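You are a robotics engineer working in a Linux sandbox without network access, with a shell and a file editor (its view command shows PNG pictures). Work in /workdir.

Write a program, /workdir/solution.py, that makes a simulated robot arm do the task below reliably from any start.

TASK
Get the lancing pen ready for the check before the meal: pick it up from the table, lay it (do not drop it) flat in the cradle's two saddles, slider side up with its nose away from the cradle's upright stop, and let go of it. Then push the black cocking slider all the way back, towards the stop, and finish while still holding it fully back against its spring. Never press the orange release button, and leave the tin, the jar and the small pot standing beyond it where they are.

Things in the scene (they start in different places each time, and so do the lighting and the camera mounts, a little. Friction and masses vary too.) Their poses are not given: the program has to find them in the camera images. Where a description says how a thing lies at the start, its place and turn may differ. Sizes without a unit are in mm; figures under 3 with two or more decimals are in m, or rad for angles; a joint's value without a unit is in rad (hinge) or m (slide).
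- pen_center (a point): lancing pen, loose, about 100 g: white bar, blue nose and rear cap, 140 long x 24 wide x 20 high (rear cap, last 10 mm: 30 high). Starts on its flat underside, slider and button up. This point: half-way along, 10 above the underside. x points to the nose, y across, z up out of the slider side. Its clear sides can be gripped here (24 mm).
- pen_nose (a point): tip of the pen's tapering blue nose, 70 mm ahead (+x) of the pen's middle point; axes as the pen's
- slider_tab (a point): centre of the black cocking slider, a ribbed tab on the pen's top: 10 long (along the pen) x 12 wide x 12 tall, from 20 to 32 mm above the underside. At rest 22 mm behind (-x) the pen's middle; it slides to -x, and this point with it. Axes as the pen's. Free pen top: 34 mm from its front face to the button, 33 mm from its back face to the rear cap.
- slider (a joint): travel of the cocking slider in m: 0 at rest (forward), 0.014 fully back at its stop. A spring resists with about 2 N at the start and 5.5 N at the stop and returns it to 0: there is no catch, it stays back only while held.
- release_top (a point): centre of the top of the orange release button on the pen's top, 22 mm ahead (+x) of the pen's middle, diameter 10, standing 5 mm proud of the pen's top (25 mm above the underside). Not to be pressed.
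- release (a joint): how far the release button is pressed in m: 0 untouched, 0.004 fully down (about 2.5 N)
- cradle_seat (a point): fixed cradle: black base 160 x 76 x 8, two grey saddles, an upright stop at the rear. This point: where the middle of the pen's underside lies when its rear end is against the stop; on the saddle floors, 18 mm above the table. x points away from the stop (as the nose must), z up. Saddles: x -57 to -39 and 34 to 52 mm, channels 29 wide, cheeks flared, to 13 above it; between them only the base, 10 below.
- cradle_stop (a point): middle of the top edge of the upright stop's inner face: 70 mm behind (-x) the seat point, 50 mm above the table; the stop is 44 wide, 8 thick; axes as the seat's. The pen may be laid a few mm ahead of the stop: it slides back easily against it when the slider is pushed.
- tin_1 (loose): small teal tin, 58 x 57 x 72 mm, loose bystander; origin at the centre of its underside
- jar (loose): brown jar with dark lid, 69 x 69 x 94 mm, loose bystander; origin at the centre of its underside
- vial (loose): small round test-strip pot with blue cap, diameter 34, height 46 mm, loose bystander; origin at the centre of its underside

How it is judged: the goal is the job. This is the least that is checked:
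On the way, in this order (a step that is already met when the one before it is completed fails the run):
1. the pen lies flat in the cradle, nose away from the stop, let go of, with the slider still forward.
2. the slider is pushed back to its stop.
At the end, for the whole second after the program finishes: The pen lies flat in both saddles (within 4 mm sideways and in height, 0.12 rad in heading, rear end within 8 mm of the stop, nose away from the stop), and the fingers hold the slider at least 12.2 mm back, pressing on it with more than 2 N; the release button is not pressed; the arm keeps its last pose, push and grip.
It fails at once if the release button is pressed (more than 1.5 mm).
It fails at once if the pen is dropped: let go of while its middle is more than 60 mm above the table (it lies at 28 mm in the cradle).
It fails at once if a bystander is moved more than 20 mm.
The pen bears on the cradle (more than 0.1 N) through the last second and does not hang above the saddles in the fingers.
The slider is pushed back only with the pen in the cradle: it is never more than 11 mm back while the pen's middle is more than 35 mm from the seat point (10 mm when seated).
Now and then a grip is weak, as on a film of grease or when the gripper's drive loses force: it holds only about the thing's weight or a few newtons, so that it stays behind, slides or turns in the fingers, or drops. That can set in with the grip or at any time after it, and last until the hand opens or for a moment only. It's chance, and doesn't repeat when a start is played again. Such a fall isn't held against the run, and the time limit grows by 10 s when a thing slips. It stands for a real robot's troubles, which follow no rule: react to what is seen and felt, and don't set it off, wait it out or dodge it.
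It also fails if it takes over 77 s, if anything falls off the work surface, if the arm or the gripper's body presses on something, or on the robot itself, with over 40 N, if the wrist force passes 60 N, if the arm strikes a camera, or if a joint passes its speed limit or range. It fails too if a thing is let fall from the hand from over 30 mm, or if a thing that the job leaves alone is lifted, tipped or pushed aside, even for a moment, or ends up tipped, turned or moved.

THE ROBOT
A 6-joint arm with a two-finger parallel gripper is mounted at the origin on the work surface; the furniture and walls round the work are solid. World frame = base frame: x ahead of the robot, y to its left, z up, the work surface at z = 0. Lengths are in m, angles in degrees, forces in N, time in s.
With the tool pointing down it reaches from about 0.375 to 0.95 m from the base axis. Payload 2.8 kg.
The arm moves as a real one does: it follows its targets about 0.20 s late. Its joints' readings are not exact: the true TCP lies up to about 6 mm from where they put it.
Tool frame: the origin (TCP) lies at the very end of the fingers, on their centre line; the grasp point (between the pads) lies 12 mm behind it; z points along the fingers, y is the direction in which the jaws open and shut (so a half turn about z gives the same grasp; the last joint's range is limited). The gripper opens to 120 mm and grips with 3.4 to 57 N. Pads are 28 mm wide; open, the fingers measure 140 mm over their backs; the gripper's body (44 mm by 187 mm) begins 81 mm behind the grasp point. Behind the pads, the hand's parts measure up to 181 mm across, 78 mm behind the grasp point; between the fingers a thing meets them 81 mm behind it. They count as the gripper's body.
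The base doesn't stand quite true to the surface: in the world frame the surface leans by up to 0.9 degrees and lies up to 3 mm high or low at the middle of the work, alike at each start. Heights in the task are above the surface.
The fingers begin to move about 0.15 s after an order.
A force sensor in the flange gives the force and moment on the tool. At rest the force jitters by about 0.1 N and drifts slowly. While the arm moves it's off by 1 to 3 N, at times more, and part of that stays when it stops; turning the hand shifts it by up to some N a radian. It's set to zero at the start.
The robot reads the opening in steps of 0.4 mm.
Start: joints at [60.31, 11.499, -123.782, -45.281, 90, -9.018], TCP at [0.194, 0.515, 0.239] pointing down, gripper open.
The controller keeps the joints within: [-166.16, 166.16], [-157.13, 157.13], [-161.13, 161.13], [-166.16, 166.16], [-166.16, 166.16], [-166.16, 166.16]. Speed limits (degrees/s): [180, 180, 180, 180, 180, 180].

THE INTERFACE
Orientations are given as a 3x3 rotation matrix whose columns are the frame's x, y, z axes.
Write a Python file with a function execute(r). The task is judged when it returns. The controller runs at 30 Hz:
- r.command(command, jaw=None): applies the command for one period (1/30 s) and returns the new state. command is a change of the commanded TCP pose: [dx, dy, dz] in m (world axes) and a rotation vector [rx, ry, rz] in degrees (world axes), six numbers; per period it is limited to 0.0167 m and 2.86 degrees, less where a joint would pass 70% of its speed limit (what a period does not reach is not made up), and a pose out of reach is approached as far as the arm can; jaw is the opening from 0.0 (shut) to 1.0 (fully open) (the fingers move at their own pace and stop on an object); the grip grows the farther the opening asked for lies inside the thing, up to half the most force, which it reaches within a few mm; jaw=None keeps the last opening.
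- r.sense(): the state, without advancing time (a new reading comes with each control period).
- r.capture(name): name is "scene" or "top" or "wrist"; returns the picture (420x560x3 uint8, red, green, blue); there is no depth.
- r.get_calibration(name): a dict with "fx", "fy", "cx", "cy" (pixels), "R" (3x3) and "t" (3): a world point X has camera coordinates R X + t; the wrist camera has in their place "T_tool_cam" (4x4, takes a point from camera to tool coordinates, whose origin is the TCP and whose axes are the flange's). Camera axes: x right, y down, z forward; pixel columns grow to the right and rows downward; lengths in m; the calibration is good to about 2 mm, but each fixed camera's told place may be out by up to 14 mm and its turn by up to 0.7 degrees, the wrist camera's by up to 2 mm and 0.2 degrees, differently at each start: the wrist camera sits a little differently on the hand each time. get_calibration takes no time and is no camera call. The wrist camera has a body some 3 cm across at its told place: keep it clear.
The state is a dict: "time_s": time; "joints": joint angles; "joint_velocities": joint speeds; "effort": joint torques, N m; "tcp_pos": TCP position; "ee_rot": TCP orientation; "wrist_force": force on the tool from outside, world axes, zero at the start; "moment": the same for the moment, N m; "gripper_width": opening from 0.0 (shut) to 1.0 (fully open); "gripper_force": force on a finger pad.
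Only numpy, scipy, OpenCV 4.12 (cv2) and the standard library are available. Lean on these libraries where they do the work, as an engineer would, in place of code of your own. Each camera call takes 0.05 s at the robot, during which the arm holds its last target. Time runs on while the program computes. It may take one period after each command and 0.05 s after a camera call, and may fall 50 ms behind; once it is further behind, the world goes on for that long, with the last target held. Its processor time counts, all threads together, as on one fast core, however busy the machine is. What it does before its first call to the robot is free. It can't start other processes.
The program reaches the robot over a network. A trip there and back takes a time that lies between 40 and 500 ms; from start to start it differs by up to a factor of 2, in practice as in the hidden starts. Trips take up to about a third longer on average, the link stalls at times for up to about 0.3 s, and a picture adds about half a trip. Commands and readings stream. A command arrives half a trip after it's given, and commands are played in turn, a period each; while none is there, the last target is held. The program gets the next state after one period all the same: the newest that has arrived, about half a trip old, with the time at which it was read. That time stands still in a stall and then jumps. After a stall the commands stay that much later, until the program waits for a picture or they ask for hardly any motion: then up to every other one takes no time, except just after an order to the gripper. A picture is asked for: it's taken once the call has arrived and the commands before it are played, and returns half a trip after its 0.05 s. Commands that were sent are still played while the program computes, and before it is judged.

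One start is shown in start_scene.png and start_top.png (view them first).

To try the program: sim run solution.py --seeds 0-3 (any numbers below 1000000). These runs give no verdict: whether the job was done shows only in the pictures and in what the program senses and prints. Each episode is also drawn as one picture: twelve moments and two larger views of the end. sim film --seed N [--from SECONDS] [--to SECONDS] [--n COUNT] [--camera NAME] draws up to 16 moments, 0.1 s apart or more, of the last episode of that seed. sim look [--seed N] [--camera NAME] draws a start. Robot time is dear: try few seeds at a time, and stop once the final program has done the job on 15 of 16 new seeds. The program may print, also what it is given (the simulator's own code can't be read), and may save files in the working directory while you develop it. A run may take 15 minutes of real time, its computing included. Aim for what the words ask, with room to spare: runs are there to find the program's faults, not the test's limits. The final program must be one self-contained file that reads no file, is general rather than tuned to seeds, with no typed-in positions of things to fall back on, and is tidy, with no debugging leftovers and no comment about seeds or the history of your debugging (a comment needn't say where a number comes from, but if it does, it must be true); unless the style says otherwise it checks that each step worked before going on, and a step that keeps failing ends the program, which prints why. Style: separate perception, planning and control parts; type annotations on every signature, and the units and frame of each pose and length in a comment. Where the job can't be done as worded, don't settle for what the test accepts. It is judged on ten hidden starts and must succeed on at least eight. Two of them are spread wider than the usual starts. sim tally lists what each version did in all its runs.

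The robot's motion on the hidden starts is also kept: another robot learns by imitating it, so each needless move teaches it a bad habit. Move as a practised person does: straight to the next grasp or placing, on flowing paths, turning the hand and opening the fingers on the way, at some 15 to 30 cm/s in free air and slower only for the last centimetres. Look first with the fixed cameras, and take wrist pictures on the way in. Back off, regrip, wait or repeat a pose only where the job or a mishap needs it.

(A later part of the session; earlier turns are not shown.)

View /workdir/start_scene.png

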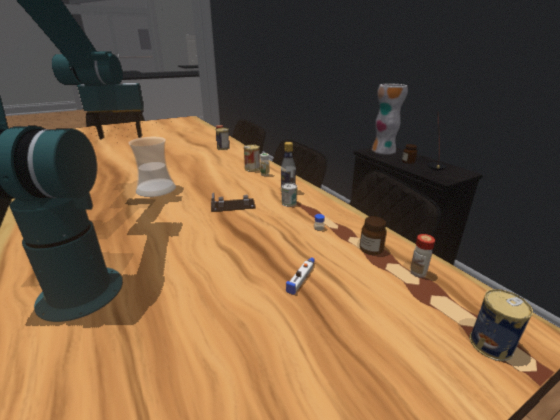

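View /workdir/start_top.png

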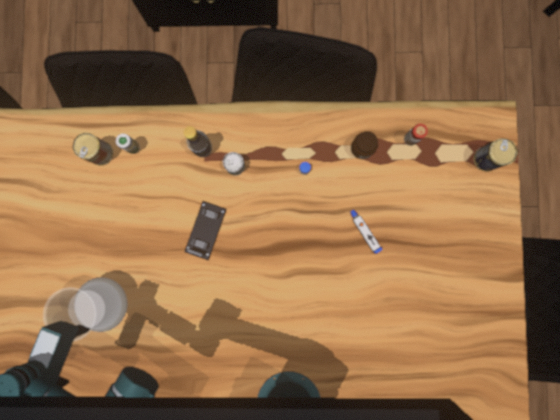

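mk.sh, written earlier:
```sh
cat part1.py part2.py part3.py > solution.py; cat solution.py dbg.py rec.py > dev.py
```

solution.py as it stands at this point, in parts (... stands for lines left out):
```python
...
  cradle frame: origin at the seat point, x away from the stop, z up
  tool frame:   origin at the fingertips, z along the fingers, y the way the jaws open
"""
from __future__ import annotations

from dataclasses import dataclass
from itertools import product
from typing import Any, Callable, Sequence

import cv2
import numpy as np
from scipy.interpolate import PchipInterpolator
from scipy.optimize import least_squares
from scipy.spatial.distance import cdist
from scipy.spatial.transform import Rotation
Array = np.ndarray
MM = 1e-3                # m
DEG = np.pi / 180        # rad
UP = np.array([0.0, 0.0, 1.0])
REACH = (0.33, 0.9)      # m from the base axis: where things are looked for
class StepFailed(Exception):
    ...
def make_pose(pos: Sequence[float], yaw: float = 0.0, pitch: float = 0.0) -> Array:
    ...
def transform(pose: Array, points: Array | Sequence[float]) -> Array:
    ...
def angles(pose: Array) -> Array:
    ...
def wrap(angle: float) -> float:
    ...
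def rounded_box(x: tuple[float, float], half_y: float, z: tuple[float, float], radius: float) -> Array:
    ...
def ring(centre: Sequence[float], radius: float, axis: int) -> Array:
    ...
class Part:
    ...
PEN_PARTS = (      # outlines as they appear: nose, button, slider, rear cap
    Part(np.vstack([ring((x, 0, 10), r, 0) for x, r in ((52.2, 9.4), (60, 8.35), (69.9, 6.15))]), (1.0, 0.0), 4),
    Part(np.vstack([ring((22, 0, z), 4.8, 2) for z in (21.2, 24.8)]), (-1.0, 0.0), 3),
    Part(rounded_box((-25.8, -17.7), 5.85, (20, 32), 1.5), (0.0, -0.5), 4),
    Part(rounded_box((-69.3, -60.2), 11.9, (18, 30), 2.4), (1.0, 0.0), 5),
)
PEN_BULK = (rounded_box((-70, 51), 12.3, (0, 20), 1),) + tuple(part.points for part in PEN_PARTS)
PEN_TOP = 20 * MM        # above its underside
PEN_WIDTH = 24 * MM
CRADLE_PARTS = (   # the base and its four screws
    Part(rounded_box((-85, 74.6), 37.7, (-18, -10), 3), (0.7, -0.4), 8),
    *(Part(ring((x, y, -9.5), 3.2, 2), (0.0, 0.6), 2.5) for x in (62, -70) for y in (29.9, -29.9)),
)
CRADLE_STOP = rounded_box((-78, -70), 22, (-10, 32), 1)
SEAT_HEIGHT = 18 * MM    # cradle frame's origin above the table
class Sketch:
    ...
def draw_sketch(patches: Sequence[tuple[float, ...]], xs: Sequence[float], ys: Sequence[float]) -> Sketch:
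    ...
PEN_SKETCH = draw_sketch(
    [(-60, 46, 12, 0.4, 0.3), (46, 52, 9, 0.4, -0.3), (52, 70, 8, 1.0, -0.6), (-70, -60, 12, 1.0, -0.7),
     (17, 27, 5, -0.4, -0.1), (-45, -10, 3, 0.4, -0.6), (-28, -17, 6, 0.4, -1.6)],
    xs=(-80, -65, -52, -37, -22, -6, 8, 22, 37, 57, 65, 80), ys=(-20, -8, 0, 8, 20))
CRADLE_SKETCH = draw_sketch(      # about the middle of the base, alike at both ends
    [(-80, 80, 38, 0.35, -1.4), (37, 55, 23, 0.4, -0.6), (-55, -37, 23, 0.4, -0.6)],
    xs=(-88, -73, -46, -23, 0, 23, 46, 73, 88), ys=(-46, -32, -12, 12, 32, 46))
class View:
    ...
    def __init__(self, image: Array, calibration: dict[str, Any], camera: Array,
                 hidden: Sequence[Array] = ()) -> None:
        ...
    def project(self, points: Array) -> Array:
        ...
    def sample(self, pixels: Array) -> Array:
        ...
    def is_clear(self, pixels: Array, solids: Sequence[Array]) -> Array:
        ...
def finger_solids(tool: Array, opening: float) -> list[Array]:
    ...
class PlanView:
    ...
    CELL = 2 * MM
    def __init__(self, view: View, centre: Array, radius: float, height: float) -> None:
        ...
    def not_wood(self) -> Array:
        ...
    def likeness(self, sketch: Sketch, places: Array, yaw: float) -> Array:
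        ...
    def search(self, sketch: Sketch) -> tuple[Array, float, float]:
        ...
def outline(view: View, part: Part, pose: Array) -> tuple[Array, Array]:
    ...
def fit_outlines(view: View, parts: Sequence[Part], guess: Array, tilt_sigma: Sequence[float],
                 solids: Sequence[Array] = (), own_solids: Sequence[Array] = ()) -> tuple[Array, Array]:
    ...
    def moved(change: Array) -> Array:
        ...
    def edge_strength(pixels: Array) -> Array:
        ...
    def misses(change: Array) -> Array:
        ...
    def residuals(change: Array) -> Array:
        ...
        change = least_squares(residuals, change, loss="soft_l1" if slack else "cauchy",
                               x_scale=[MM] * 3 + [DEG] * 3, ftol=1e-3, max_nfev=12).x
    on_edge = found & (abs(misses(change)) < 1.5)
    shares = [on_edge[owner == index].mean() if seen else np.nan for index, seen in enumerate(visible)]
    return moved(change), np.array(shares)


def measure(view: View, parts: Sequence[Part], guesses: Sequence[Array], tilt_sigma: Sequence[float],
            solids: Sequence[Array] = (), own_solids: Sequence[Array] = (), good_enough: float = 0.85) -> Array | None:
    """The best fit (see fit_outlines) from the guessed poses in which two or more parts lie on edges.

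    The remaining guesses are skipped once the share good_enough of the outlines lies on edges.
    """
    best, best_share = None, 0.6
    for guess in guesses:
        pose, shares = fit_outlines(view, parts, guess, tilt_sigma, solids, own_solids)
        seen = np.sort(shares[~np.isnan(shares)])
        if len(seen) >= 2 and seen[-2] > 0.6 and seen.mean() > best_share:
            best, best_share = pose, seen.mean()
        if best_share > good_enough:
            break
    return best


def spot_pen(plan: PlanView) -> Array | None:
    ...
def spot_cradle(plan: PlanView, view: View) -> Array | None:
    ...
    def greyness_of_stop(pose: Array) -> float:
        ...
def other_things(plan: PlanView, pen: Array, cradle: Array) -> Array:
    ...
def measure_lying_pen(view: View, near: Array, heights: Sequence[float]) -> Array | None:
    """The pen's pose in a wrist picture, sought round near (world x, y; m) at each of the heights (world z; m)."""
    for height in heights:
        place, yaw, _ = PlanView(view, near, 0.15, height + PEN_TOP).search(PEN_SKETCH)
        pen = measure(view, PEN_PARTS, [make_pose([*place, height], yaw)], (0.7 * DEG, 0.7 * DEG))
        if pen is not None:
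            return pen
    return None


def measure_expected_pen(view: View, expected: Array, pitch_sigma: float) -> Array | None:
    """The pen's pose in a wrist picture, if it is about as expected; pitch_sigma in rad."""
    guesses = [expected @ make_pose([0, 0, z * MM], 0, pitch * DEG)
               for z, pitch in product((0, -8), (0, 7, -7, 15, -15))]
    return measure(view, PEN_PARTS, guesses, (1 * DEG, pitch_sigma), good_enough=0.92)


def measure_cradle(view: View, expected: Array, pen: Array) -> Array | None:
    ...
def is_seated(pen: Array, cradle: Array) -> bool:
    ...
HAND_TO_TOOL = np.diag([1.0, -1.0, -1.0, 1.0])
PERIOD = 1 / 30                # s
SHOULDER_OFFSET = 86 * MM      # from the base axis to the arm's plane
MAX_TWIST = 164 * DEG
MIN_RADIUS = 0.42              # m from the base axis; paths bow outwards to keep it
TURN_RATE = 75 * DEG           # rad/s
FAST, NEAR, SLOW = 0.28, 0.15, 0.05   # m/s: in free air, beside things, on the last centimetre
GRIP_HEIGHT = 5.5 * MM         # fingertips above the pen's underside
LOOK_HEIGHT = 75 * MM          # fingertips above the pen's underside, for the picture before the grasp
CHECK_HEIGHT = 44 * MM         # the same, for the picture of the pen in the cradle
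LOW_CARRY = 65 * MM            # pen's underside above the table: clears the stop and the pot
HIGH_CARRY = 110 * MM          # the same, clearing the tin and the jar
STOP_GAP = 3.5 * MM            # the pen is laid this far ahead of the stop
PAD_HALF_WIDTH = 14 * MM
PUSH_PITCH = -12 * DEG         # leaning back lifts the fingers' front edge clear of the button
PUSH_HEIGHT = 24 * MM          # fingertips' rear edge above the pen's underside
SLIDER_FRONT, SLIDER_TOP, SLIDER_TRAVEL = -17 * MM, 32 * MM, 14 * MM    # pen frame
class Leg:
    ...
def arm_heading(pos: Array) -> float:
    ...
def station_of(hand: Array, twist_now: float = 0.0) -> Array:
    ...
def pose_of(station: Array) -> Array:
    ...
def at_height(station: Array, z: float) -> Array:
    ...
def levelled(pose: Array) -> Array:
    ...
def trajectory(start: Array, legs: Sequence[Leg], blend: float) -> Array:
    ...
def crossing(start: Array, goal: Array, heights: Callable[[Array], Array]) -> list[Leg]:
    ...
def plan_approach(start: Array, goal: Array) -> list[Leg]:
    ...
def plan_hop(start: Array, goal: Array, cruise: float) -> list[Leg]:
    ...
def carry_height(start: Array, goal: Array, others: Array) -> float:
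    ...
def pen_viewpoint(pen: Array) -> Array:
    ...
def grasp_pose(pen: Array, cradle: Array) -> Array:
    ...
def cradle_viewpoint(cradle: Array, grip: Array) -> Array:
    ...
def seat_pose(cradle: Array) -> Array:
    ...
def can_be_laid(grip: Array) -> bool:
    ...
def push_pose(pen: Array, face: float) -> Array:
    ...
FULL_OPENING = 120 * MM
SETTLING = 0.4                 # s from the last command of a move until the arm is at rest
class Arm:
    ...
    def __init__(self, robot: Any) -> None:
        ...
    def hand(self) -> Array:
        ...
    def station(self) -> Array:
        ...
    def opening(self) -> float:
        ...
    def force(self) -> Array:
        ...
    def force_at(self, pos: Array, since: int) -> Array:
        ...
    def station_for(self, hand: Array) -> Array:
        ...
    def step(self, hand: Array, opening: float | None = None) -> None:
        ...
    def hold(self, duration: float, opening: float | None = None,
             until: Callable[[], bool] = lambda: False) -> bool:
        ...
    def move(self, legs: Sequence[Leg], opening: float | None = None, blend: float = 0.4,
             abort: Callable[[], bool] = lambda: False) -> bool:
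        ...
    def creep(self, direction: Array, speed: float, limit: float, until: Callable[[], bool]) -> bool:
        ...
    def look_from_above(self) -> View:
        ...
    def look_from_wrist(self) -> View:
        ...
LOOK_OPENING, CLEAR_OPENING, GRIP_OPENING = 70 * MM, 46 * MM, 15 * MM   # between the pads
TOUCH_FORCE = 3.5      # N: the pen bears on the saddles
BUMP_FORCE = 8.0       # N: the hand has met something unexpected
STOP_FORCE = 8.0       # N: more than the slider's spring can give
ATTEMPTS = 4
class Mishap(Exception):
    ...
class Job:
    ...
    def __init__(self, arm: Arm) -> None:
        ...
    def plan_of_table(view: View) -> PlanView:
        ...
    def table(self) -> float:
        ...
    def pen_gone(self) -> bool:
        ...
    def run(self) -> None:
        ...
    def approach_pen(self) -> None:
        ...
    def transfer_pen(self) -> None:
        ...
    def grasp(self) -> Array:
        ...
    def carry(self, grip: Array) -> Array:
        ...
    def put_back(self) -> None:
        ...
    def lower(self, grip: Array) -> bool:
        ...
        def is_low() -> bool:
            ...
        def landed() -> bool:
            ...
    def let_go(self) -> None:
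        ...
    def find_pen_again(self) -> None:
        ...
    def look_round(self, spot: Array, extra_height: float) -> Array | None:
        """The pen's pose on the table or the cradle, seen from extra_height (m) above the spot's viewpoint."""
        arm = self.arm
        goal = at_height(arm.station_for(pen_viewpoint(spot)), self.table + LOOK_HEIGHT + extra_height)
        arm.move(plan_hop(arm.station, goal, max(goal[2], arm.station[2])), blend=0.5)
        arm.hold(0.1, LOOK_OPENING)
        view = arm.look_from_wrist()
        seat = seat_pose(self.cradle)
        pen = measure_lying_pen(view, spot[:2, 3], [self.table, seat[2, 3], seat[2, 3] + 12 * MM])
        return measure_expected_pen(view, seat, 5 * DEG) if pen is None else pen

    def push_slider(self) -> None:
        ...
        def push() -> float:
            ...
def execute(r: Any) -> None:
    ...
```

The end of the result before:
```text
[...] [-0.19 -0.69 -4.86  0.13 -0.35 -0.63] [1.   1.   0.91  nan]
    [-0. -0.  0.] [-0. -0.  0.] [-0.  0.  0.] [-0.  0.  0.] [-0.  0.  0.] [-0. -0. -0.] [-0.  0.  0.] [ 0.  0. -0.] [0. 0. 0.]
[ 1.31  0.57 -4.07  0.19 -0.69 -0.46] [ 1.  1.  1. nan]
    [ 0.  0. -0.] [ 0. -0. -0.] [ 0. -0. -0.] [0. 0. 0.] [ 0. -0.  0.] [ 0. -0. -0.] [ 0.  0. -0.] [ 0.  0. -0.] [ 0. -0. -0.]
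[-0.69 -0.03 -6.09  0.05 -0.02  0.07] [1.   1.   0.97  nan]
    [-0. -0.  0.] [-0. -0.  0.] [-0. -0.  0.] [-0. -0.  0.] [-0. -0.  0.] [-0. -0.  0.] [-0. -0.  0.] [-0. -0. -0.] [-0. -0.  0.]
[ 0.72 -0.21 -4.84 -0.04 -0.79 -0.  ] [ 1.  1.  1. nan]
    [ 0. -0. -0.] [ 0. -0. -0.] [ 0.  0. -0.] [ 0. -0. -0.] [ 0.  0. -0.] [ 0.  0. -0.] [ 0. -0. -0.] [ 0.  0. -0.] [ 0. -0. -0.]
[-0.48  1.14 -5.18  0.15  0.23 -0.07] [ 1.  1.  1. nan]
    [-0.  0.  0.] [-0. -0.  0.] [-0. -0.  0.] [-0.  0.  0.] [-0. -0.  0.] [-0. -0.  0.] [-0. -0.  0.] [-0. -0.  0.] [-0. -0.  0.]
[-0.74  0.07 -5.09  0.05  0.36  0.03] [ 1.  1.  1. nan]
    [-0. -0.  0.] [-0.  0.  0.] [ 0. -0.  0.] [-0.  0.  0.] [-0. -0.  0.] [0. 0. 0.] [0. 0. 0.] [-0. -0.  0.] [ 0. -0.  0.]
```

```bash
cd /workdir; cat > fa.py <<'E'

_n={'a':0,'s':0}
_cb=can_be_laid
def can_be_laid(g):
    _n['a']+=1;return _n['a']>1 and _cb(g)
_sp=seat_pose
_lo=Job.lower
def _l(self,g):
    global seat_pose
    _n['s']+=1
    if _n['s']==1: seat_pose=lambda c:_sp(c)@make_pose([.014,0,0])
    o=_lo(self,g);seat_pose=_sp;return o
Job.lower=_l
E
cat > fb.py <<'E'

_n={'c':0}
_ca=Job.carry
def _c2(self,g):
    _n['c']+=1
    if _n['c']>1:return _ca(self,g)
    arm=self.arm;goal=arm.station_for(cradle_viewpoint(self.cradle,g));z=arm.station[2]+.026
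    st=trajectory(arm.station,plan_hop(arm.station,at_height(goal,z),z),.5)
    k=int(len(st)*.4)
    for i,s in enumerate(st[:k+16]):arm.step(pose_of(s),.04 if k<=i<k+7 else .015)
    arm.hold(.5,.015,until=self.pen_gone)
    raise Mishap('staged')
Job.carry=_c2
E
cat solution.py fa.py dbg.py rec.py > devA.py; cat solution.py fb.py dbg.py rec.py > devB.py; sim run devA.py --seeds 3 | cut -c1-170; sim run devB.py --seeds 29 | cut -c1-170
```

```text
seed 3: ran (40.78 s, 0.53 s of it while the program computed)
  peaks (forces smoothed over 0.04 s; joint_speed as a share of its limit): {'wrist_N': 11.19, 'joint_speed': 0.54}
  printed:
      fit pen [ 482.9 -176.7   -8.   109.7    0.1    0.1] vs guess [-3.5 -0.2 -8.  -0.3  0.1  0.1] [100. 100.  81. 100.]
    approach_pen 4.6 None 
    grasp 6.4 [ 0.2  0.  -5.6  0.   0.   0. ] 
      fit pen [525.7 186.4  57.8 -26.9  -0.8   0.2] vs guess [ 0.4 -0.   0.7  0.1 -0.8  0.2] [100. 100.  97.  nan]
    put_back 14.8 None 
    Mishap: the pen shifted in the fingers and was put back; looking for the pen again.
      fit pen [ 482.9 -176.7   -7.7  109.7    0.3    0.2] vs guess [-0.5 -1.1  0.3 -0.3  0.3  0.2] [100. 100. 100. 100.]
    find_pen_again 17.3 None 
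    grasp 19.1 [ 0.2  0.  -6.   0.   0.   0. ] 
      fit pen [525.9 186.7  58.  -26.9  -0.7   0.2] vs guess [ 0.6 -0.   0.5  0.1 -0.7  0.2] [100. 100. 100.  nan]
      fit cradle [521.4 179.4  14.1 -27.4   0.8  -0.1] vs guess [ 7.  -1.6  4.1 -0.4  0.8 -0.1] [100. 100.  65.  nan  nan]
    carry 22.5 [ 0.8 -0.  -5.5  0.1 -0.7  0.2] 
      creep True cmd 2.5 hand-p0 [ 0.6  0.2 -1.2] 1.2
    lower 24.5 True 
      fit pen [538.  172.1  14.5 -27.5   1.1   0.5] vs guess [14.6  1.1  0.4 -0.1  1.1  0.5] [100. 100.  92.  97.]
    Mishap: the pen does not lie flat in the saddles; looking for the pen again.
      fit pen [541.5 168.6  -5.3 -26.4 -14.3   0.1] vs guess [ 13.4   0.    2.7   0.6 -14.3   0.1] [ 76. 100.  57.   0.]
      fit pen [538.1 171.9  14.4 -27.5   0.8   0.4] vs guess [-0.5  0.   0.3 -0.5  0.8  0.4] [ 97. 100.  73. 100.]
    find_pen_again 28.2 None 
    grasp 30.0 [ 0.   0.  -5.9  0.   0.   0. ] 
      fit pen [531.1 182.3  61.  -27.3   0.1   0.3] vs guess [ 0.2 -0.  -0.1  0.1  0.   0.3] [100. 100.  97.  nan]
      fit cradle [521.7 179.3  14.9 -27.4   0.8  -0.1] vs guess [ 0.3  0.   0.8  0.1  0.  -0. ] [ 98. 100. 100.  nan  nan]
    carry 31.6 [ 0.2 -0.  -5.9  0.1  0.   0.3] 
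      creep True cmd 3.8 hand-p0 [ 0.6  0.2 -1.9] 1.9
    lower 33.9 True 
      fit pen [526.2 178.2  15.4 -27.5   0.6   0.5] vs guess [ 1.   1.1  0.5 -0.1  0.6  0.5] [100. 100.  81.  97.]
    let_go 35.5 None [ 4.5  1.1  0.6 -0.1 -0.2  0.6]
      creep True cmd 2.5 hand-p0 [0.6 0.2 1.3] -0.4
    Holding the slider at its stop with 11.3 N.
    push_slider 38.6 None 
    END pen in cradle [-0.1  1.2 -0.5 -0.  -0.5 -0.3] [0.7 1. ] corner in pen [-29.7   0.5  26. ] F [12.   1.2 -0.7]
    /workdir/d/r_8392509869.pkl
seed 3 drawn, picture: /workdir/pics/film_13_3.png
1 run
seed 29: ran (22.46 s, 0.27 s of it while the program computed)
  peaks (forces smoothed over 0.04 s; joint_speed as a share of its limit): {'wrist_N': 11.45, 'joint_speed': 0.45}
  printed:
      fit pen [572.9 183.9  -4.5   7.4   0.9   0.5] vs guess [-1.7 -0.9 -4.5 -1.1  0.9  0.5] [100. 100. 100. 100.]
    approach_pen 3.6 None 
    grasp 5.4 [-0.2  0.  -5.6  0.   0.   0. ] 
    Mishap: staged; looking for the pen again.
      fit pen [493.2 -68.6  -6.6  45.2   0.2   0.4] vs guess [-2.5  0.2 -2.1  0.7  0.2  0.4] [100. 100. 100.  nan]
    find_pen_again 9.6 None 
    grasp 11.6 [-0.2  0.  -6.   0.   0.   0. ] 
      fit pen [ 416.9 -265.8   62.4   -8.2   -0.3   -0.3] vs guess [ 0.1 -0.4  0.9  0.3 -0.2 -0.2] [ 98. 100. 100.  nan]
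      fit cradle [ 401.  -272.1    9.2   -9.6    0.1    0. ] vs guess [-7.2 -1.8 -4.3 -1.1  0.1  0. ] [100. 100. 100.  nan  nan]
    carry 14.1 [-0.2 -0.4 -5.1  0.3 -0.2 -0.2] 
      creep True cmd 1.8 hand-p0 [-0.1 -0.3 -0.9] 0.9
    lower 15.9 True 
      fit pen [ 405.2 -273.    10.9   -9.7    0.3    0.5] vs guess [ 0.8 -0.2  1.7 -0.1  0.3  0.5] [100. 100. 100.  97.]
    let_go 17.5 None [ 4.3 -0.2  1.7 -0.1  0.2  0.5]
      creep True cmd 1.6 hand-p0 [ 1.6 -0.2  1.2] -1.6
    Holding the slider at its stop with 11.4 N.
    push_slider 20.3 None 
    END pen in cradle [ 0.1 -0.8 -0.3  0.3 -0.5 -1. ] [0.7 1. ] corner in pen [-28.7   0.5  26.5] F [11.9 -2.2 -0.2]
    /workdir/d/r_8423326446.pkl
seed 29 drawn, picture: /workdir/pics/film_14_29.png
1 run
```

```bash
cd /workdir; python3 - <<'E'
s=open('part2.py').read()
a=s.index("    for height in heights:\n        place");b=s.index("def measure_expected_pen")
s=s[:a]+'''    def guess(height: float) -> Array:
        place, yaw, _ = PlanView(view, near, 0.15, height + PEN_TOP).search(PEN_SKETCH)
        return make_pose([*place, height], yaw)

    return measure(view, PEN_PARTS, map(guess, heights), (0.7 * DEG, 0.7 * DEG))


'''+s[b:]
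s=s.replace("guesses: Sequence[Array]","guesses: Iterable[Array]")
open('part2.py','w').write(s)
s=open('part1.py').read().replace("Callable, Sequence","Callable, Iterable, Sequence")
open('part1.py','w').write(s)
s=open('part3.py').read()
s=s.replace("""        return measure_expected_pen(view, seat, 5 * DEG) if pen is None else pen
""","""        if pen is None:
            pen = measure_expected_pen(view, seat, 5 * DEG)
        if pen is not None and np.linalg.norm(pen[:2, 3] - seat[:2, 3]) < 30 * MM:
            cradle = measure_cradle(view, self.cradle, pen)
            self.cradle = self.cradle if cradle is None else cradle
        return pen
""")
s=s.replace('''"""The pen's pose on the table or the cradle, seen from extra_height (m) above the spot's viewpoint."""''','''"""The pen's pose, seen from extra_height (m) above the spot's viewpoint; a cradle under it is measured too."""''')
open('part3.py','w').write(s)
import pickle
c,pics,log=pickle.load(open('d/r_8392509869.pkl','rb'))
print([(round(j*120,1),round(s['gripper_force'],1)) for _,j,s in log if j and .17<j<.2][::8])
E
sh mk.sh; awk 'length>120{print FILENAME":"FNR": "length}' solution.py; sed -n '/^def measure(/,$p' solution.py
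```

```text
[(23.1, 28.5), (23.1, 28.5), (23.1, 28.5), (23.1, 28.5), (23.1, 28.5), (23.1, 28.5), (23.1, 28.5)]
def measure(view: View, parts: Sequence[Part], guesses: Iterable[Array], tilt_sigma: Sequence[float],
            solids: Sequence[Array] = (), own_solids: Sequence[Array] = (), good_enough: float = 0.85) -> Array | None:
    """The best fit (see fit_outlines) from the guessed poses in which two or more parts lie on edges.

    The remaining guesses are skipped once the share good_enough of the outlines lies on edges.
    """
    best, best_share = None, 0.6
    for guess in guesses:
        pose, shares = fit_outlines(view, parts, guess, tilt_sigma, solids, own_solids)
        seen = np.sort(shares[~np.isnan(shares)])
        if len(seen) >= 2 and seen[-2] > 0.6 and seen.mean() > best_share:
            best, best_share = pose, seen.mean()
        if best_share > good_enough:
            break
    return best


def spot_pen(plan: PlanView) -> Array | None:
    """Rough pose of the pen, lying slider up on the table."""
    place, yaw, likeness = plan.search(PEN_SKETCH)
    return make_pose([*place, 0], yaw) if likeness > 0.55 else None


def spot_cradle(plan: PlanView, view: View) -> Array | None:
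    """Rough pose of the cradle; its rear is the end where the saddles' grey is seen again as the stop."""
    def greyness_of_stop(pose: Array) -> float:
        across = np.linspace(-14, 14, 5)
        floors = np.array([[(x, y, 0) for y in across] for x in (43, -48)]) * MM
        stripes = np.array([[(x, y, 32) for y in across] for x in range(-79, -68)]) * MM
        grey = view.sample(view.project(transform(pose, floors))).mean((0, 1))
        cooler, brighter = (view.sample(view.project(transform(pose, stripes))).mean(1) - grey).T
        return (brighter + 4 * np.minimum(cooler, 0)).max()

    place, yaw, likeness = plan.search(CRADLE_SKETCH)
    ends = [make_pose([*place, SEAT_HEIGHT], yaw + turn) @ make_pose([5 * MM, 0, 0]) for turn in (0, np.pi)]
    return max(ends, key=greyness_of_stop) if likeness > 0.6 else None


def other_things(plan: PlanView, pen: Array, cradle: Array) -> Array:
    """World x, y (m) of whatever else stands on the table, given the poses of pen and cradle."""
    places = plan.not_wood()
    for pose, half_size in ((pen, (85 * MM, 25 * MM)), (cradle, (100 * MM, 52 * MM))):
        places = places[(abs((places - pose[:2, 3]) @ pose[:2, :2]) > half_size).any(1)]
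    return places


def measure_lying_pen(view: View, near: Array, heights: Sequence[float]) -> Array | None:
    """The pen's pose in a wrist picture, sought round near (world x, y; m) at each of the heights (world z; m)."""
    def guess(height: float) -> Array:
        place, yaw, _ = PlanView(view, near, 0.15, height + PEN_TOP).search(PEN_SKETCH)
        return make_pose([*place, height], yaw)

    return measure(view, PEN_PARTS, map(guess, heights), (0.7 * DEG, 0.7 * DEG))


def measure_expected_pen(view: View, expected: Array, pitch_sigma: float) -> Array | None:
    """The pen's pose in a wrist picture, if it is about as expected; pitch_sigma in rad."""
    guesses = [expected @ make_pose([0, 0, z * MM], 0, pitch * DEG)
               for z, pitch in product((0, -8), (0, 7, -7, 15, -15))]
    return measure(view, PEN_PARTS, guesses, (1 * DEG, pitch_sigma), good_enough=0.92)


def measure_cradle(view: View, expected: Array, pen: Array) -> Array | None:
    """The cradle's pose in a wrist picture in which the pen (its pose given) hides a part of it."""
    guesses = [expected @ make_pose([0, 0, z * MM], yaw * DEG) for z, yaw in ((0, 0), (0, 3), (0, -3), (8, 0), (-8, 0))]
    return measure(view, CRADLE_PARTS, guesses, (0.4 * DEG, 0.4 * DEG),
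                   [transform(pen, solid) for solid in PEN_BULK], [CRADLE_STOP])


def is_seated(pen: Array, cradle: Array) -> bool:
    """Whether the pen lies flat in both saddles, its rear end at or just ahead of the stop."""
    seen = np.linalg.inv(cradle) @ pen
    x, y, z = seen[:3, 3] / MM
    return -3 < x < 8 and abs(y) < 4 and abs(z) < 4.5 and abs(angles(seen)[0]) < 5 * DEG


# ======================================================================================
# Planning
# ======================================================================================
# The "hand" frame is the tool frame turned over: origin at the fingertips, z up the fingers,
# x towards the camera. The pen is always held with its nose along the hand's x.
# A "station" is a hand pose as (x, y, z [m, world], twist, pitch [rad]). Twist is the hand's
# heading against the arm's plane, so going linearly in it keeps the last joint in its range.

HAND_TO_TOOL = np.diag([1.0, -1.0, -1.0, 1.0])
PERIOD = 1 / 30                # s
SHOULDER_OFFSET = 86 * MM      # from the base axis to the arm's plane
MAX_TWIST = 164 * DEG
MIN_RADIUS = 0.42              # m from the base axis; paths bow outwards to keep it
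TURN_RATE = 75 * DEG           # rad/s
FAST, NEAR, SLOW = 0.28, 0.15, 0.05   # m/s: in free air, beside things, on the last centimetre

GRIP_HEIGHT = 5.5 * MM         # fingertips above the pen's underside
LOOK_HEIGHT = 75 * MM          # fingertips above the pen's underside, for the picture before the grasp
CHECK_HEIGHT = 44 * MM         # the same, for the picture of the pen in the cradle
LOW_CARRY = 65 * MM            # pen's underside above the table: clears the stop and the pot
HIGH_CARRY = 110 * MM          # the same, clearing the tin and the jar
STOP_GAP = 3.5 * MM            # the pen is laid this far ahead of the stop
PAD_HALF_WIDTH = 14 * MM
PUSH_PITCH = -12 * DEG         # leaning back lifts the fingers' front edge clear of the button
PUSH_HEIGHT = 24 * MM          # fingertips' rear edge above the pen's underside
SLIDER_FRONT, SLIDER_TOP, SLIDER_TRAVEL = -17 * MM, 32 * MM, 14 * MM    # pen frame


@dataclass(frozen=True)
class Leg:
    """A straight piece of a path."""
    station: Array     # where it ends
    speed: float       # m/s


def arm_heading(pos: Array) -> float:
    """Heading (rad) of the arm's plane with the fingertips at pos (world; m)."""
    return np.arctan2(pos[1], pos[0]) - np.arcsin(SHOULDER_OFFSET / np.hypot(pos[0], pos[1]))


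def station_of(hand: Array, twist_now: float = 0.0) -> Array:
    """The station nearest to a hand pose; a twist near half a turn stays on the side of twist_now (rad)."""
    yaw, pitch, _ = angles(hand)
    side = 0.02 * twist_now
    twist = wrap(yaw - arm_heading(hand[:3, 3]) - side) + side
    return np.array([*hand[:3, 3], np.clip(twist, -MAX_TWIST, MAX_TWIST), pitch])


def pose_of(station: Array) -> Array:
    """The hand's pose at a station."""
    return make_pose(station[:3], station[3] + arm_heading(station[:3]), station[4])


def at_height(station: Array, z: float) -> Array:
    """The station straight above or below, at world z (m)."""
    return np.array([*station[:2], z, *station[3:]])


def levelled(pose: Array) -> Array:
    """The pose without its pitch and roll."""
    return make_pose(pose[:3, 3], angles(pose)[0])


def trajectory(start: Array, legs: Sequence[Leg], blend: float) -> Array:
    """One station per period along the legs; start, corners and end are eased over blend seconds."""
    stations = np.array([start, *(leg.station for leg in legs)])
    durations = [max(np.linalg.norm(b[:3] - a[:3]) / leg.speed, 1e-6,
                     Rotation.from_matrix(pose_of(b)[:3, :3] @ pose_of(a)[:3, :3].T).magnitude() / TURN_RATE,
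                     abs(b[3] - a[3]) / (1.3 * TURN_RATE))
                 for a, b, leg in zip(stations, stations[1:], legs)]
    times = np.append(0, np.cumsum(durations))
    window = np.hanning(round(blend / PERIOD) + 3)[1:-1]
    ticks = np.arange(2 - len(window), np.ceil(times[-1] / PERIOD) + len(window)) * PERIOD
    return np.column_stack([np.convolve(np.interp(ticks, times, column), window / window.sum(), "valid")
                            for column in stations.T])


def crossing(start: Array, goal: Array, heights: Callable[[Array], Array]) -> list[Leg]:
    """A fast move across the table, turning on the way; heights maps the way's share to world z (m)."""
    share = np.linspace(0, 1, 17)[1:]
    stations = start + share[:, None] * (goal - start)
    radii = np.hypot(*stations[:, :2].T)
    least = min(MIN_RADIUS, np.hypot(*start[:2]), radii[-1])
    stations[:, :2] *= np.maximum(least / radii, 1)[:, None]
    stations[:, 2] = heights(share)
    return [Leg(station, FAST) for station in stations]


def plan_approach(start: Array, goal: Array) -> list[Leg]:
    """From the high start down to the goal, staying up at first, over whatever stands by the hand."""
    summit = min(0.12 / np.linalg.norm(goal[:2] - start[:2]), 0.5)
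    return crossing(start, goal, PchipInterpolator([0, summit, 1], [start[2], start[2] + 15 * MM, goal[2]]))


def plan_hop(start: Array, goal: Array, cruise: float) -> list[Leg]:
    """Up to the cruise height (world z; m), across, and down to the goal."""
    return [Leg(at_height(start, cruise), NEAR), *crossing(start, goal, lambda share: cruise + 0 * share),
            Leg(goal, NEAR)]


def carry_height(start: Array, goal: Array, others: Array) -> float:
    """Height (m) above the table to carry the pen at: low, unless it could swing into other things."""
    way = np.linspace(start[:2], goal[:2], 20)
    return HIGH_CARRY if (cdist(way, others) < 85 * MM).any() else LOW_CARRY


def pen_viewpoint(pen: Array) -> Array:
    """Hand pose from which the camera sees the whole pen between the open fingers."""
    return levelled(pen) @ make_pose([-10 * MM, 0, LOOK_HEIGHT])


def grasp_pose(pen: Array, cradle: Array) -> Array:
    """Hand pose for taking the pen by its middle; a little higher if a finger would land on the cradle's base."""
    hand = levelled(pen) @ make_pose([0, 0, GRIP_HEIGHT])
    corners = transform(np.linalg.inv(cradle) @ hand, np.array(list(product((-16, 16), (-36, 36), (0,)))) * MM)
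    if (abs(corners[:, :2]) < (85 * MM, 40 * MM)).all(1).any():
        hand[2, 3] = max(hand[2, 3], cradle[2, 3] - 7 * MM)
    return hand


def cradle_viewpoint(cradle: Array, grip: Array) -> Array:
    """Hand pose from which the camera sees the cradle's screws on both sides of the carried pen.

    grip is the pen's pose in the hand frame.
    """
    return levelled(cradle) @ make_pose([2 * STOP_GAP, 7 * MM, LOW_CARRY - SEAT_HEIGHT]) @ np.linalg.inv(grip)


def seat_pose(cradle: Array) -> Array:
    """The pose in which the pen is to be laid down."""
    return levelled(cradle) @ make_pose([STOP_GAP, 0, 0])


def can_be_laid(grip: Array) -> bool:
    """Whether, with the pen at this pose in the hand frame, the fingers still hold it and fit between the saddles."""
    x, _, z = grip[:3, 3] / MM
    return abs(x) < 13 and -17 < z < 4 and abs(angles(grip)[1]) < 18 * DEG


def push_pose(pen: Array, face: float) -> Array:
    """Hand pose at which the shut fingers would touch a slider whose front is at x = face (pen frame; m)."""
    edge = face + (SLIDER_TOP - PUSH_HEIGHT) * np.tan(-PUSH_PITCH)
    return levelled(pen) @ make_pose([edge, 0, PUSH_HEIGHT], 0, PUSH_PITCH) @ make_pose([PAD_HALF_WIDTH, 0, 0])


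# ======================================================================================
# Control
# ======================================================================================

FULL_OPENING = 120 * MM
SETTLING = 0.4                 # s from the last command of a move until the arm is at rest


class Arm:
    """Streams hand poses to the robot and reads its senses."""

    def __init__(self, robot: Any) -> None:
        self.robot = robot
        self.state: dict[str, Any] = robot.sense()
        self.history = [self.state]      # one state per period
        self.target = self.hand          # the pose last commanded

    @property
    def hand(self) -> Array:
        """The hand's pose as last read."""
        tool = np.eye(4)
        tool[:3, :3], tool[:3, 3] = self.state["ee_rot"], self.state["tcp_pos"]
        return tool @ HAND_TO_TOOL

    @property
    def station(self) -> Array:
        """The station last commanded."""
        return station_of(self.target)

    @property
    def opening(self) -> float:
        """Gap between the pads (m)."""
        return self.state["gripper_width"] * FULL_OPENING

    def force(self) -> Array:
        """Force on the hand (N, world axes), averaged over the last three periods."""
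        return np.mean([state["wrist_force"] for state in self.history[-3:]], axis=0)

    def force_at(self, pos: Array, since: int) -> Array:
        """The force (N, world axes) read as the hand passed pos (world; m), after that period of the history."""
        states = sorted(self.history[since:], key=lambda state: np.linalg.norm(state["tcp_pos"] - pos))
        return np.median([state["wrist_force"] for state in states[:5]], axis=0)

    def station_for(self, hand: Array) -> Array:
        """The station to go to from here for a hand pose."""
        return station_of(hand, self.station[3])

    def step(self, hand: Array, opening: float | None = None) -> None:
        """Command a hand pose, and optionally the jaws' opening (m), for one period."""
        turn = Rotation.from_matrix(hand[:3, :3] @ self.target[:3, :3].T).as_rotvec(degrees=True)
        self.state = self.robot.command([*(hand[:3, 3] - self.target[:3, 3]), *turn],
                                        None if opening is None else opening / FULL_OPENING)
        self.history.append(self.state)
        self.target = hand

    def hold(self, duration: float, opening: float | None = None,
             until: Callable[[], bool] = lambda: False) -> bool:
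        """Stay put for duration (s) or until the condition is met; returns whether it was."""
        for _ in range(round(duration / PERIOD)):
            self.step(self.target, opening)
            if until():
                return True
        return False

    def move(self, legs: Sequence[Leg], opening: float | None = None, blend: float = 0.4,
             abort: Callable[[], bool] = lambda: False) -> bool:
        """Follow the legs, braking early if abort says so; returns whether the end was reached."""
        stations = trajectory(self.station, legs, blend)
        for index, station in enumerate(stations):
            self.step(pose_of(station), opening)
            if abort():
                stride = station - stations[max(index - 1, 0)]
                for share in np.cumsum([0.75, 0.5, 0.25]):
                    self.step(pose_of(station + share * stride))
                return False
        return True

    def creep(self, direction: Array, speed: float, limit: float, until: Callable[[], bool]) -> bool:
        """Edge along a unit direction (world) at speed (m/s), at most limit (m); returns whether until was met."""
        for _ in range(round(limit / speed / PERIOD)):
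            if until():
                return True
            self.step(make_pose(direction * speed * PERIOD) @ self.target)
        return until()

    def look_from_above(self) -> View:
        """A picture from the fixed top camera."""
        calibration = self.robot.get_calibration("top")
        to_camera = np.eye(4)
        to_camera[:3, :3], to_camera[:3, 3] = calibration["R"], calibration["t"]
        return View(self.robot.capture("top"), calibration, np.linalg.inv(to_camera))

    def look_from_wrist(self) -> View:
        """A wrist picture with the arm at rest, which also ties the commanded pose to the readings."""
        self.hold(SETTLING)
        image = self.robot.capture("wrist")
        self.state = self.robot.sense()
        self.target = self.hand
        calibration = self.robot.get_calibration("wrist")
        tool = self.hand @ HAND_TO_TOOL
        return View(image, calibration, tool @ calibration["T_tool_cam"], finger_solids(tool, self.opening))


# ======================================================================================
# The job
# ======================================================================================

LOOK_OPENING, CLEAR_OPENING, GRIP_OPENING = 70 * MM, 46 * MM, 15 * MM   # between the pads
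TOUCH_FORCE = 3.5      # N: the pen bears on the saddles
BUMP_FORCE = 8.0       # N: the hand has met something unexpected
STOP_FORCE = 8.0       # N: more than the slider's spring can give
ATTEMPTS = 4


class Mishap(Exception):
    """The pen is not where it should be, and the hand is empty: it has to be found again."""


class Job:
    """The steps of the task, and what is known of the scene (all poses in the world frame)."""

    def __init__(self, arm: Arm) -> None:
        self.arm = arm
        view = arm.look_from_above()
        plan = self.plan_of_table(view)
        pen, cradle = spot_pen(plan), spot_cradle(plan, view)
        if pen is None or cradle is None:
            raise StepFailed(f"the top camera does not show the {'pen' if pen is None else 'cradle'}")
        self.pen, self.cradle = pen, cradle
        self.others = other_things(plan, pen, cradle)
        self.free_spot = pen       # where the pen can be put down

    @staticmethod
    def plan_of_table(view: View) -> PlanView:
        """The part of the table in front of the arm, from a top picture."""
        return PlanView(view, np.array([0.55, 0.0]), 0.52, 14 * MM)

    @property
    def table(self) -> float:
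        """World z (m) of the table."""
        return self.free_spot[2, 3]

    def pen_gone(self) -> bool:
        """Whether the jaws have shut farther than the pen would let them."""
        return self.arm.opening < PEN_WIDTH - 3 * MM

    def run(self) -> None:
        """Seat the pen, recovering from mishaps, then cock it."""
        self.approach_pen()
        for attempt in range(1, ATTEMPTS + 1):
            try:
                if not is_seated(self.pen, self.cradle):
                    self.transfer_pen()
                break
            except Mishap as mishap:
                if attempt == ATTEMPTS:
                    raise StepFailed(f"{mishap}, on the last of {ATTEMPTS} attempts") from mishap
                print(f"Mishap: {mishap}; looking for the pen again.")
                self.find_pen_again()
        self.push_slider()

    def approach_pen(self) -> None:
        """Go over the pen and measure it; the top camera's error found there also corrects the cradle."""
        arm = self.arm
        arm.move(plan_approach(arm.station, arm.station_for(pen_viewpoint(self.pen))), LOOK_OPENING, blend=0.6)
        for _ in range(2):
            pen = measure_lying_pen(arm.look_from_wrist(), self.pen[:2, 3], [0.0])
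            if pen is not None:
                self.cradle = make_pose(pen[:3, 3] - self.pen[:3, 3]) @ self.cradle
                self.pen = self.free_spot = pen
                return
            arm.move([Leg(at_height(arm.station, arm.station[2] + 40 * MM), NEAR)])
        raise StepFailed("the wrist camera does not show the pen where the top camera did")

    def transfer_pen(self) -> None:
        """Take the pen from where it lies and leave it in the saddles."""
        grip = self.grasp()
        for _ in range(2):
            grip = self.carry(grip)
            if self.lower(grip):
                self.let_go()
                return
        self.put_back()
        raise Mishap("the pen kept meeting something above the saddles and was put back")

    def grasp(self) -> Array:
        """Take the pen by its middle; returns its pose in the hand frame.

        Where the last joint cannot quite turn to the pen, the shutting jaws turn the pen the rest.
        """
        arm = self.arm
        goal = arm.station_for(grasp_pose(self.pen, self.cradle))
        rest = arm.force()
        legs = [Leg(at_height(goal, goal[2] + 28 * MM), NEAR), Leg(goal, 1.6 * SLOW)]
        if not arm.move(legs, CLEAR_OPENING, abort=lambda: (arm.force() - rest)[2] > BUMP_FORCE):
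            raise Mishap("the fingers met something on the way down to the pen")
        arm.hold(0.13)
        arm.hold(2.0, GRIP_OPENING, until=lambda: self.pen_gone() or (
            arm.opening < PEN_WIDTH + 1.5 * MM and arm.state["gripper_force"] > 2))
        if abs(arm.opening - PEN_WIDTH) > 3 * MM:
            raise Mishap(f"the jaws shut to {arm.opening / MM:.0f} mm, not on the pen's sides")
        x, _, z = transform(np.linalg.inv(arm.hand), self.pen[:3, 3])
        return make_pose([x, 0, z])

    def carry(self, grip: Array) -> Array:
        """Bring the pen over the cradle and measure both; takes and returns its pose in the hand frame."""
        arm = self.arm
        goal = arm.station_for(cradle_viewpoint(self.cradle, grip))
        cruise = goal[2] + carry_height(arm.station, goal, self.others) - LOW_CARRY
        arrived = arm.move(plan_hop(arm.station, goal, cruise), blend=0.5, abort=self.pen_gone)
        view = arm.look_from_wrist() if arrived else None
        if view is None or self.pen_gone():
            raise Mishap("the pen slipped out of the fingers")
        pen = measure_expected_pen(view, arm.hand @ grip, 4 * DEG)
        if pen is None or not can_be_laid(np.linalg.inv(arm.hand) @ pen):
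            self.put_back()
            raise Mishap("the pen shifted in the fingers and was put back")
        cradle = measure_cradle(view, self.cradle, pen)
        if cradle is None:
            self.put_back()
            raise Mishap("the wrist camera did not show the cradle, so the pen was put back")
        self.pen, self.cradle = pen, cradle
        return np.linalg.inv(arm.hand) @ pen

    def put_back(self) -> None:
        """Lower the pen to the table in a light grip, in which it can swing level as it lands."""
        arm = self.arm
        goal = arm.station_for(levelled(self.free_spot) @ make_pose([0, 0, GRIP_HEIGHT]))
        above = at_height(goal, goal[2] + LOW_CARRY)
        if arm.move(plan_hop(arm.station, above, goal[2] + HIGH_CARRY), abort=self.pen_gone):
            arm.move([Leg(goal, SLOW)], arm.opening - 0.8 * MM)
            arm.hold(SETTLING)

    def lower(self, grip: Array) -> bool:
        """Lower the pen (grip: its pose in the hand frame) until it bears on the saddles.

        Returns False if it is stopped too high to be let go.
        """
        arm = self.arm
        rest = arm.force()
        seat = seat_pose(self.cradle)

        def is_low() -> bool:
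            return (arm.hand @ grip)[2, 3] - seat[2, 3] < 5 * MM

        def landed() -> bool:
            return (arm.force() - rest)[2] > (TOUCH_FORCE if is_low() else BUMP_FORCE) or self.pen_gone()

        over, goal = (arm.station_for(seat @ make_pose(offset) @ np.linalg.inv(grip))
                      for offset in ([2 * MM, 0, 22 * MM], [0, 0, 1.5 * MM]))
        if arm.move([Leg(over, 2 * SLOW), Leg(goal, SLOW)], abort=landed):
            arm.creep(-UP, 3 * MM, 6 * MM, until=landed)
        return is_low() or self.pen_gone()

    def let_go(self) -> None:
        """Open the fingers, lift them just clear, and see that the pen lies in the saddles."""
        arm = self.arm
        seat = seat_pose(self.cradle)
        arm.hold(0.2, CLEAR_OPENING)
        arm.move([Leg(arm.station_for(seat @ make_pose([0, 0, CHECK_HEIGHT])), NEAR)])
        pen = measure_expected_pen(arm.look_from_wrist(), seat, 0.7 * DEG)
        if pen is None or not is_seated(pen, self.cradle):
            raise Mishap("the pen does not lie flat in the saddles")
        self.pen = pen

    def find_pen_again(self) -> None:
        """With the hand empty, find the pen: where the top camera shows it, or round where it left the hand."""
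        arm = self.arm
        lost_at = next(state["tcp_pos"] for state in reversed(arm.history)
                       if state["gripper_width"] * FULL_OPENING > PEN_WIDTH - MM)
        arm.hold(0.2, CLEAR_OPENING)
        spots = [spot_pen(self.plan_of_table(arm.look_from_above())), make_pose(lost_at, angles(arm.target)[0])]
        for spot, extra_height in product([spot for spot in spots if spot is not None], (20 * MM, 80 * MM)):
            pen = self.look_round(spot, extra_height)
            if pen is not None and np.linalg.norm(pen[:2, 3] - spot[:2, 3]) > 50 * MM:
                pen = self.look_round(pen, 20 * MM)
            if pen is not None:
                self.pen = pen
                return
        raise StepFailed("the pen is not to be seen lying slider up")

    def look_round(self, spot: Array, extra_height: float) -> Array | None:
        """The pen's pose, seen from extra_height (m) above the spot's viewpoint; a cradle under it is measured too."""
        arm = self.arm
        goal = at_height(arm.station_for(pen_viewpoint(spot)), self.table + LOOK_HEIGHT + extra_height)
        arm.move(plan_hop(arm.station, goal, max(goal[2], arm.station[2])), blend=0.5)
        arm.hold(0.1, LOOK_OPENING)
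        view = arm.look_from_wrist()
        seat = seat_pose(self.cradle)
        pen = measure_lying_pen(view, spot[:2, 3], [self.table, seat[2, 3], seat[2, 3] + 12 * MM])
        if pen is None:
            pen = measure_expected_pen(view, seat, 5 * DEG)
        if pen is not None and np.linalg.norm(pen[:2, 3] - seat[:2, 3]) < 30 * MM:
            cradle = measure_cradle(view, self.cradle, pen)
            self.cradle = self.cradle if cradle is None else cradle
        return pen

    def push_slider(self) -> None:
        """Push the slider back with the shut fingers until it is felt at its stop, and stay there."""
        arm = self.arm
        ahead = levelled(self.pen)[:3, 0]
        gap = (self.pen[:3, 3] - self.cradle[:3, 3]) @ ahead       # m the pen slides before it meets the stop
        start = push_pose(self.pen, SLIDER_FRONT + 7 * MM)
        end = push_pose(self.pen, SLIDER_FRONT - gap - SLIDER_TRAVEL)
        since = len(arm.history)

        def push() -> float:
            return (arm.force() - arm.force_at(start[:3, 3], since)) @ ahead

        first = arm.station_for(start)
        arm.move([Leg(at_height(first, first[2] + 13 * MM), NEAR), Leg(first, SLOW),
                  Leg(arm.station_for(end), 0.6 * SLOW)], 0.0, blend=0.3)
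        for _ in range(2):
            arm.creep(-ahead, 3 * MM, 6 * MM, until=lambda: push() > STOP_FORCE)
            arm.hold(0.7)
            short = (arm.hand[:3, 3] - end[:3, 3]) @ ahead
            if abs(short) > 6 * MM:
                break
            if push() > STOP_FORCE - 0.5:
                print(f"Holding the slider at its stop with {push():.1f} N.")
                return
        raise StepFailed(f"the slider's stop was not felt where it should be ({push():.1f} N, {short / MM:+.0f} mm)")


def execute(r: Any) -> None:
    """Do the task with the robot r."""
    try:
        Job(Arm(r)).run()
    except StepFailed as failure:
        print(f"Stopped: {failure}.")
```

```bash
cd /workdir; python3 - <<'E'
s=open('part3.py').read()
a=s.index("    def put_back");b=s.index("    def lower")
s=s[:a]+'''    def put_back(self) -> None:
        """Lower the pen, however it is held, until it bears on the table; a tilted pen turns level as it lands."""
        arm = self.arm
        low = arm.station_for(levelled(self.free_spot) @ make_pose([0, 0, PEN_TOP]))
        if arm.move(plan_hop(arm.station, at_height(low, low[2] + LOW_CARRY), low[2] + HIGH_CARRY),
                    abort=self.pen_gone):
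            rest = arm.force()

            def landed() -> bool:
                return (arm.force() - rest)[2] > BUMP_FORCE or self.pen_gone()

            arm.move([Leg(low, SLOW)], abort=landed)
            arm.creep(-UP, 5 * MM, arm.station[2] - self.table - GRIP_HEIGHT, until=landed)

'''+s[b:]
s=s.replace("""                    self.transfer_pen()
                break
""","""                    self.transfer_pen()
                self.push_slider()
                return
""").replace("""                self.find_pen_again()
        self.push_slider()
""","""                self.find_pen_again()
""").replace('"""Seat the pen, recovering from mishaps, then cock it."""','"""Seat the pen and cock it, recovering from mishaps."""')
s=s.replace("""        raise StepFailed(f"the slider's stop was not felt where it should be ({push():.1f} N, {short / MM:+.0f} mm)")
""","""        arm.move([Leg(first, SLOW)])
        raise Mishap("the slider's stop was not felt where it should be")
""").replace("""            short = (arm.hand[:3, 3] - end[:3, 3]) @ ahead
            if abs(short) > 6 * MM:""","""            if abs((arm.hand[:3, 3] - end[:3, 3]) @ ahead) > 6 * MM:""")
s=s.replace('"""The pen is not where it should be, and the hand is empty: it has to be found again."""','"""A step went wrong but can be tried again: the hand may be opened and the pen looked for."""')
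s=s.replace("""        for _ in range(2):
            pen = measure_lying_pen(arm.look_from_wrist(), self.pen[:2, 3], [0.0])
            if pen is not None:
                self.cradle = make_pose(pen[:3, 3] - self.pen[:3, 3]) @ self.cradle
                self.pen = self.free_spot = pen
                return
            arm.move([Leg(at_height(arm.station, arm.station[2] + 40 * MM), NEAR)])
        raise StepFailed("the wrist camera does not show the pen where the top camera did")
""","""        pen = measure_lying_pen(arm.look_from_wrist(), self.pen[:2, 3], [self.table])
        if pen is None:
            pen = self.look_round(self.pen, 50 * MM)
        if pen is None:
            raise StepFailed("the wrist camera does not show the pen where the top camera did")
        self.cradle = make_pose(pen[:3, 3] - self.pen[:3, 3]) @ self.cradle
        self.pen = self.free_spot = pen
""")
s=s.replace("arm.creep(-UP, 3 * MM, 6 * MM, until=landed)","arm.creep(-UP, CREEP, 6 * MM, until=landed)").replace("arm.creep(-ahead, 3 * MM,","arm.creep(-ahead, CREEP,").replace("arm.creep(-UP, 5 * MM,","arm.creep(-UP, 1.5 * CREEP,")
s=s.replace("ATTEMPTS = 4","CREEP = 3 * MM         # m/s when feeling for a contact: the arm is stiff and its readings come late\nATTEMPTS = 4")
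open('part3.py','w').write(s)
s=open('part2.py').read()
s=s.replace("GRIP_HEIGHT = 5.5 * MM         # fingertips above the pen's underside","GRIP_HEIGHT = 7.5 * MM         # fingertips above the pen's underside; keeps the gripper's body above the jar")
s=s.replace('''until: Callable[[], bool] = lambda: False) -> bool:
        """Stay put for duration (s) or until the condition is met; returns whether it was."""
        for _ in range(round(duration / PERIOD)):
            self.step(self.target, opening)
            if until():
                return True
        return False
''','''until: Callable[[], bool] = lambda: False) -> None:
        """Stay put, optionally setting the jaws' opening (m), for duration (s) or until the condition is met."""
        for _ in range(round(duration / PERIOD)):
            self.step(self.target, opening)
            if until():
                return
''')
s=s.replace('''until: Callable[[], bool]) -> bool:
        """Edge along a unit direction (world) at speed (m/s), at most limit (m); returns whether until was met."""
        for _ in range(round(limit / speed / PERIOD)):
            if until():
                return True
            self.step(make_pose(direction * speed * PERIOD) @ self.target)
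        return until()
''','''until: Callable[[], bool]) -> None:
        """Edge along a unit direction (world) at speed (m/s) until the condition is met, by at most limit (m)."""
        for _ in range(round(limit / speed / PERIOD)):
            if until():
                return
            self.step(make_pose(direction * speed * PERIOD) @ self.target)
''')
s=s.replace("lambda share: cruise + 0 * share","lambda share: np.full_like(share, cruise)").replace("""    return [Leg(at_height(start, cruise), NEAR), *crossing(start, goal, lambda share: np.full_like(share, cruise)),
            Leg(goal, NEAR)]""","""    across = crossing(start, goal, lambda share: np.full_like(share, cruise))
    return [Leg(at_height(start, cruise), NEAR), *across, Leg(goal, NEAR)]""")
open('part2.py','w').write(s)
E
sh mk.sh; awk 'length>120{print FILENAME":"FNR": "length}' solution.py; sim run solution.py --seeds 1000-1007
```

```text
seed 1000: ran (17.37 s, 0.13 s of it while the program computed)
  peaks (forces smoothed over 0.04 s; joint_speed as a share of its limit): {'wrist_N': 10.56, 'joint_speed': 0.54}
  printed:
    Holding the slider at its stop with 10.0 N.
seed 1001: ran (15.7 s, 0.12 s of it while the program computed)
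  peaks (forces smoothed over 0.04 s; joint_speed as a share of its limit): {'wrist_N': 11.81, 'joint_speed': 0.54}
  printed:
    Holding the slider at its stop with 11.6 N.
seed 1002: ran (18.06 s, 0.11 s of it while the program computed)
  peaks (forces smoothed over 0.04 s; joint_speed as a share of its limit): {'wrist_N': 12.91, 'joint_speed': 0.35}
  printed:
    Holding the slider at its stop with 12.2 N.
seed 1003: ran (17.51 s, 0.19 s of it while the program computed)
  peaks (forces smoothed over 0.04 s; joint_speed as a share of its limit): {'wrist_N': 13.4, 'joint_speed': 0.53}
  printed:
    Holding the slider at its stop with 13.1 N.
seed 1004: ran (15.97 s, 0.07 s of it while the program computed)
  peaks (forces smoothed over 0.04 s; joint_speed as a share of its limit): {'wrist_N': 12.48, 'joint_speed': 0.41}
  printed:
    Holding the slider at its stop with 13.2 N.
seed 1005: ran (17.66 s, 0.23 s of it while the program computed)
  peaks (forces smoothed over 0.04 s; joint_speed as a share of its limit): {'wrist_N': 10.98, 'joint_speed': 0.49}
  printed:
    Holding the slider at its stop with 11.9 N.
seed 1006: ran (17.97 s, 0.15 s of it while the program computed)
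  peaks (forces smoothed over 0.04 s; joint_speed as a share of its limit): {'wrist_N': 12.46, 'joint_speed': 0.38}
  printed:
    Holding the slider at its stop with 10.9 N.
seed 1007: ran (38.68 s, 0.42 s of it while the program computed)
  peaks (forces smoothed over 0.04 s; joint_speed as a share of its limit): {'wrist_N': 30.17, 'joint_speed': 0.29}
  printed:
    Mishap: the pen kept meeting something above the saddles and was put back; looking for the pen again.
    Holding the slider at its stop with 10.3 N.
seed 1000 drawn, picture: /workdir/pics/film_22_1000.png
seed 1001 drawn, picture: /workdir/pics/film_22_1001.png
seed 1002 drawn, picture: /workdir/pics/film_22_1002.png
seed 1003 drawn, picture: /workdir/pics/film_22_1003.png
seed 1004 drawn, picture: /workdir/pics/film_22_1004.png
seed 1005 drawn, picture: /workdir/pics/film_22_1005.png
seed 1006 drawn, picture: /workdir/pics/film_22_1006.png
seed 1007 drawn, picture: /workdir/pics/film_22_1007.png
8 run
```

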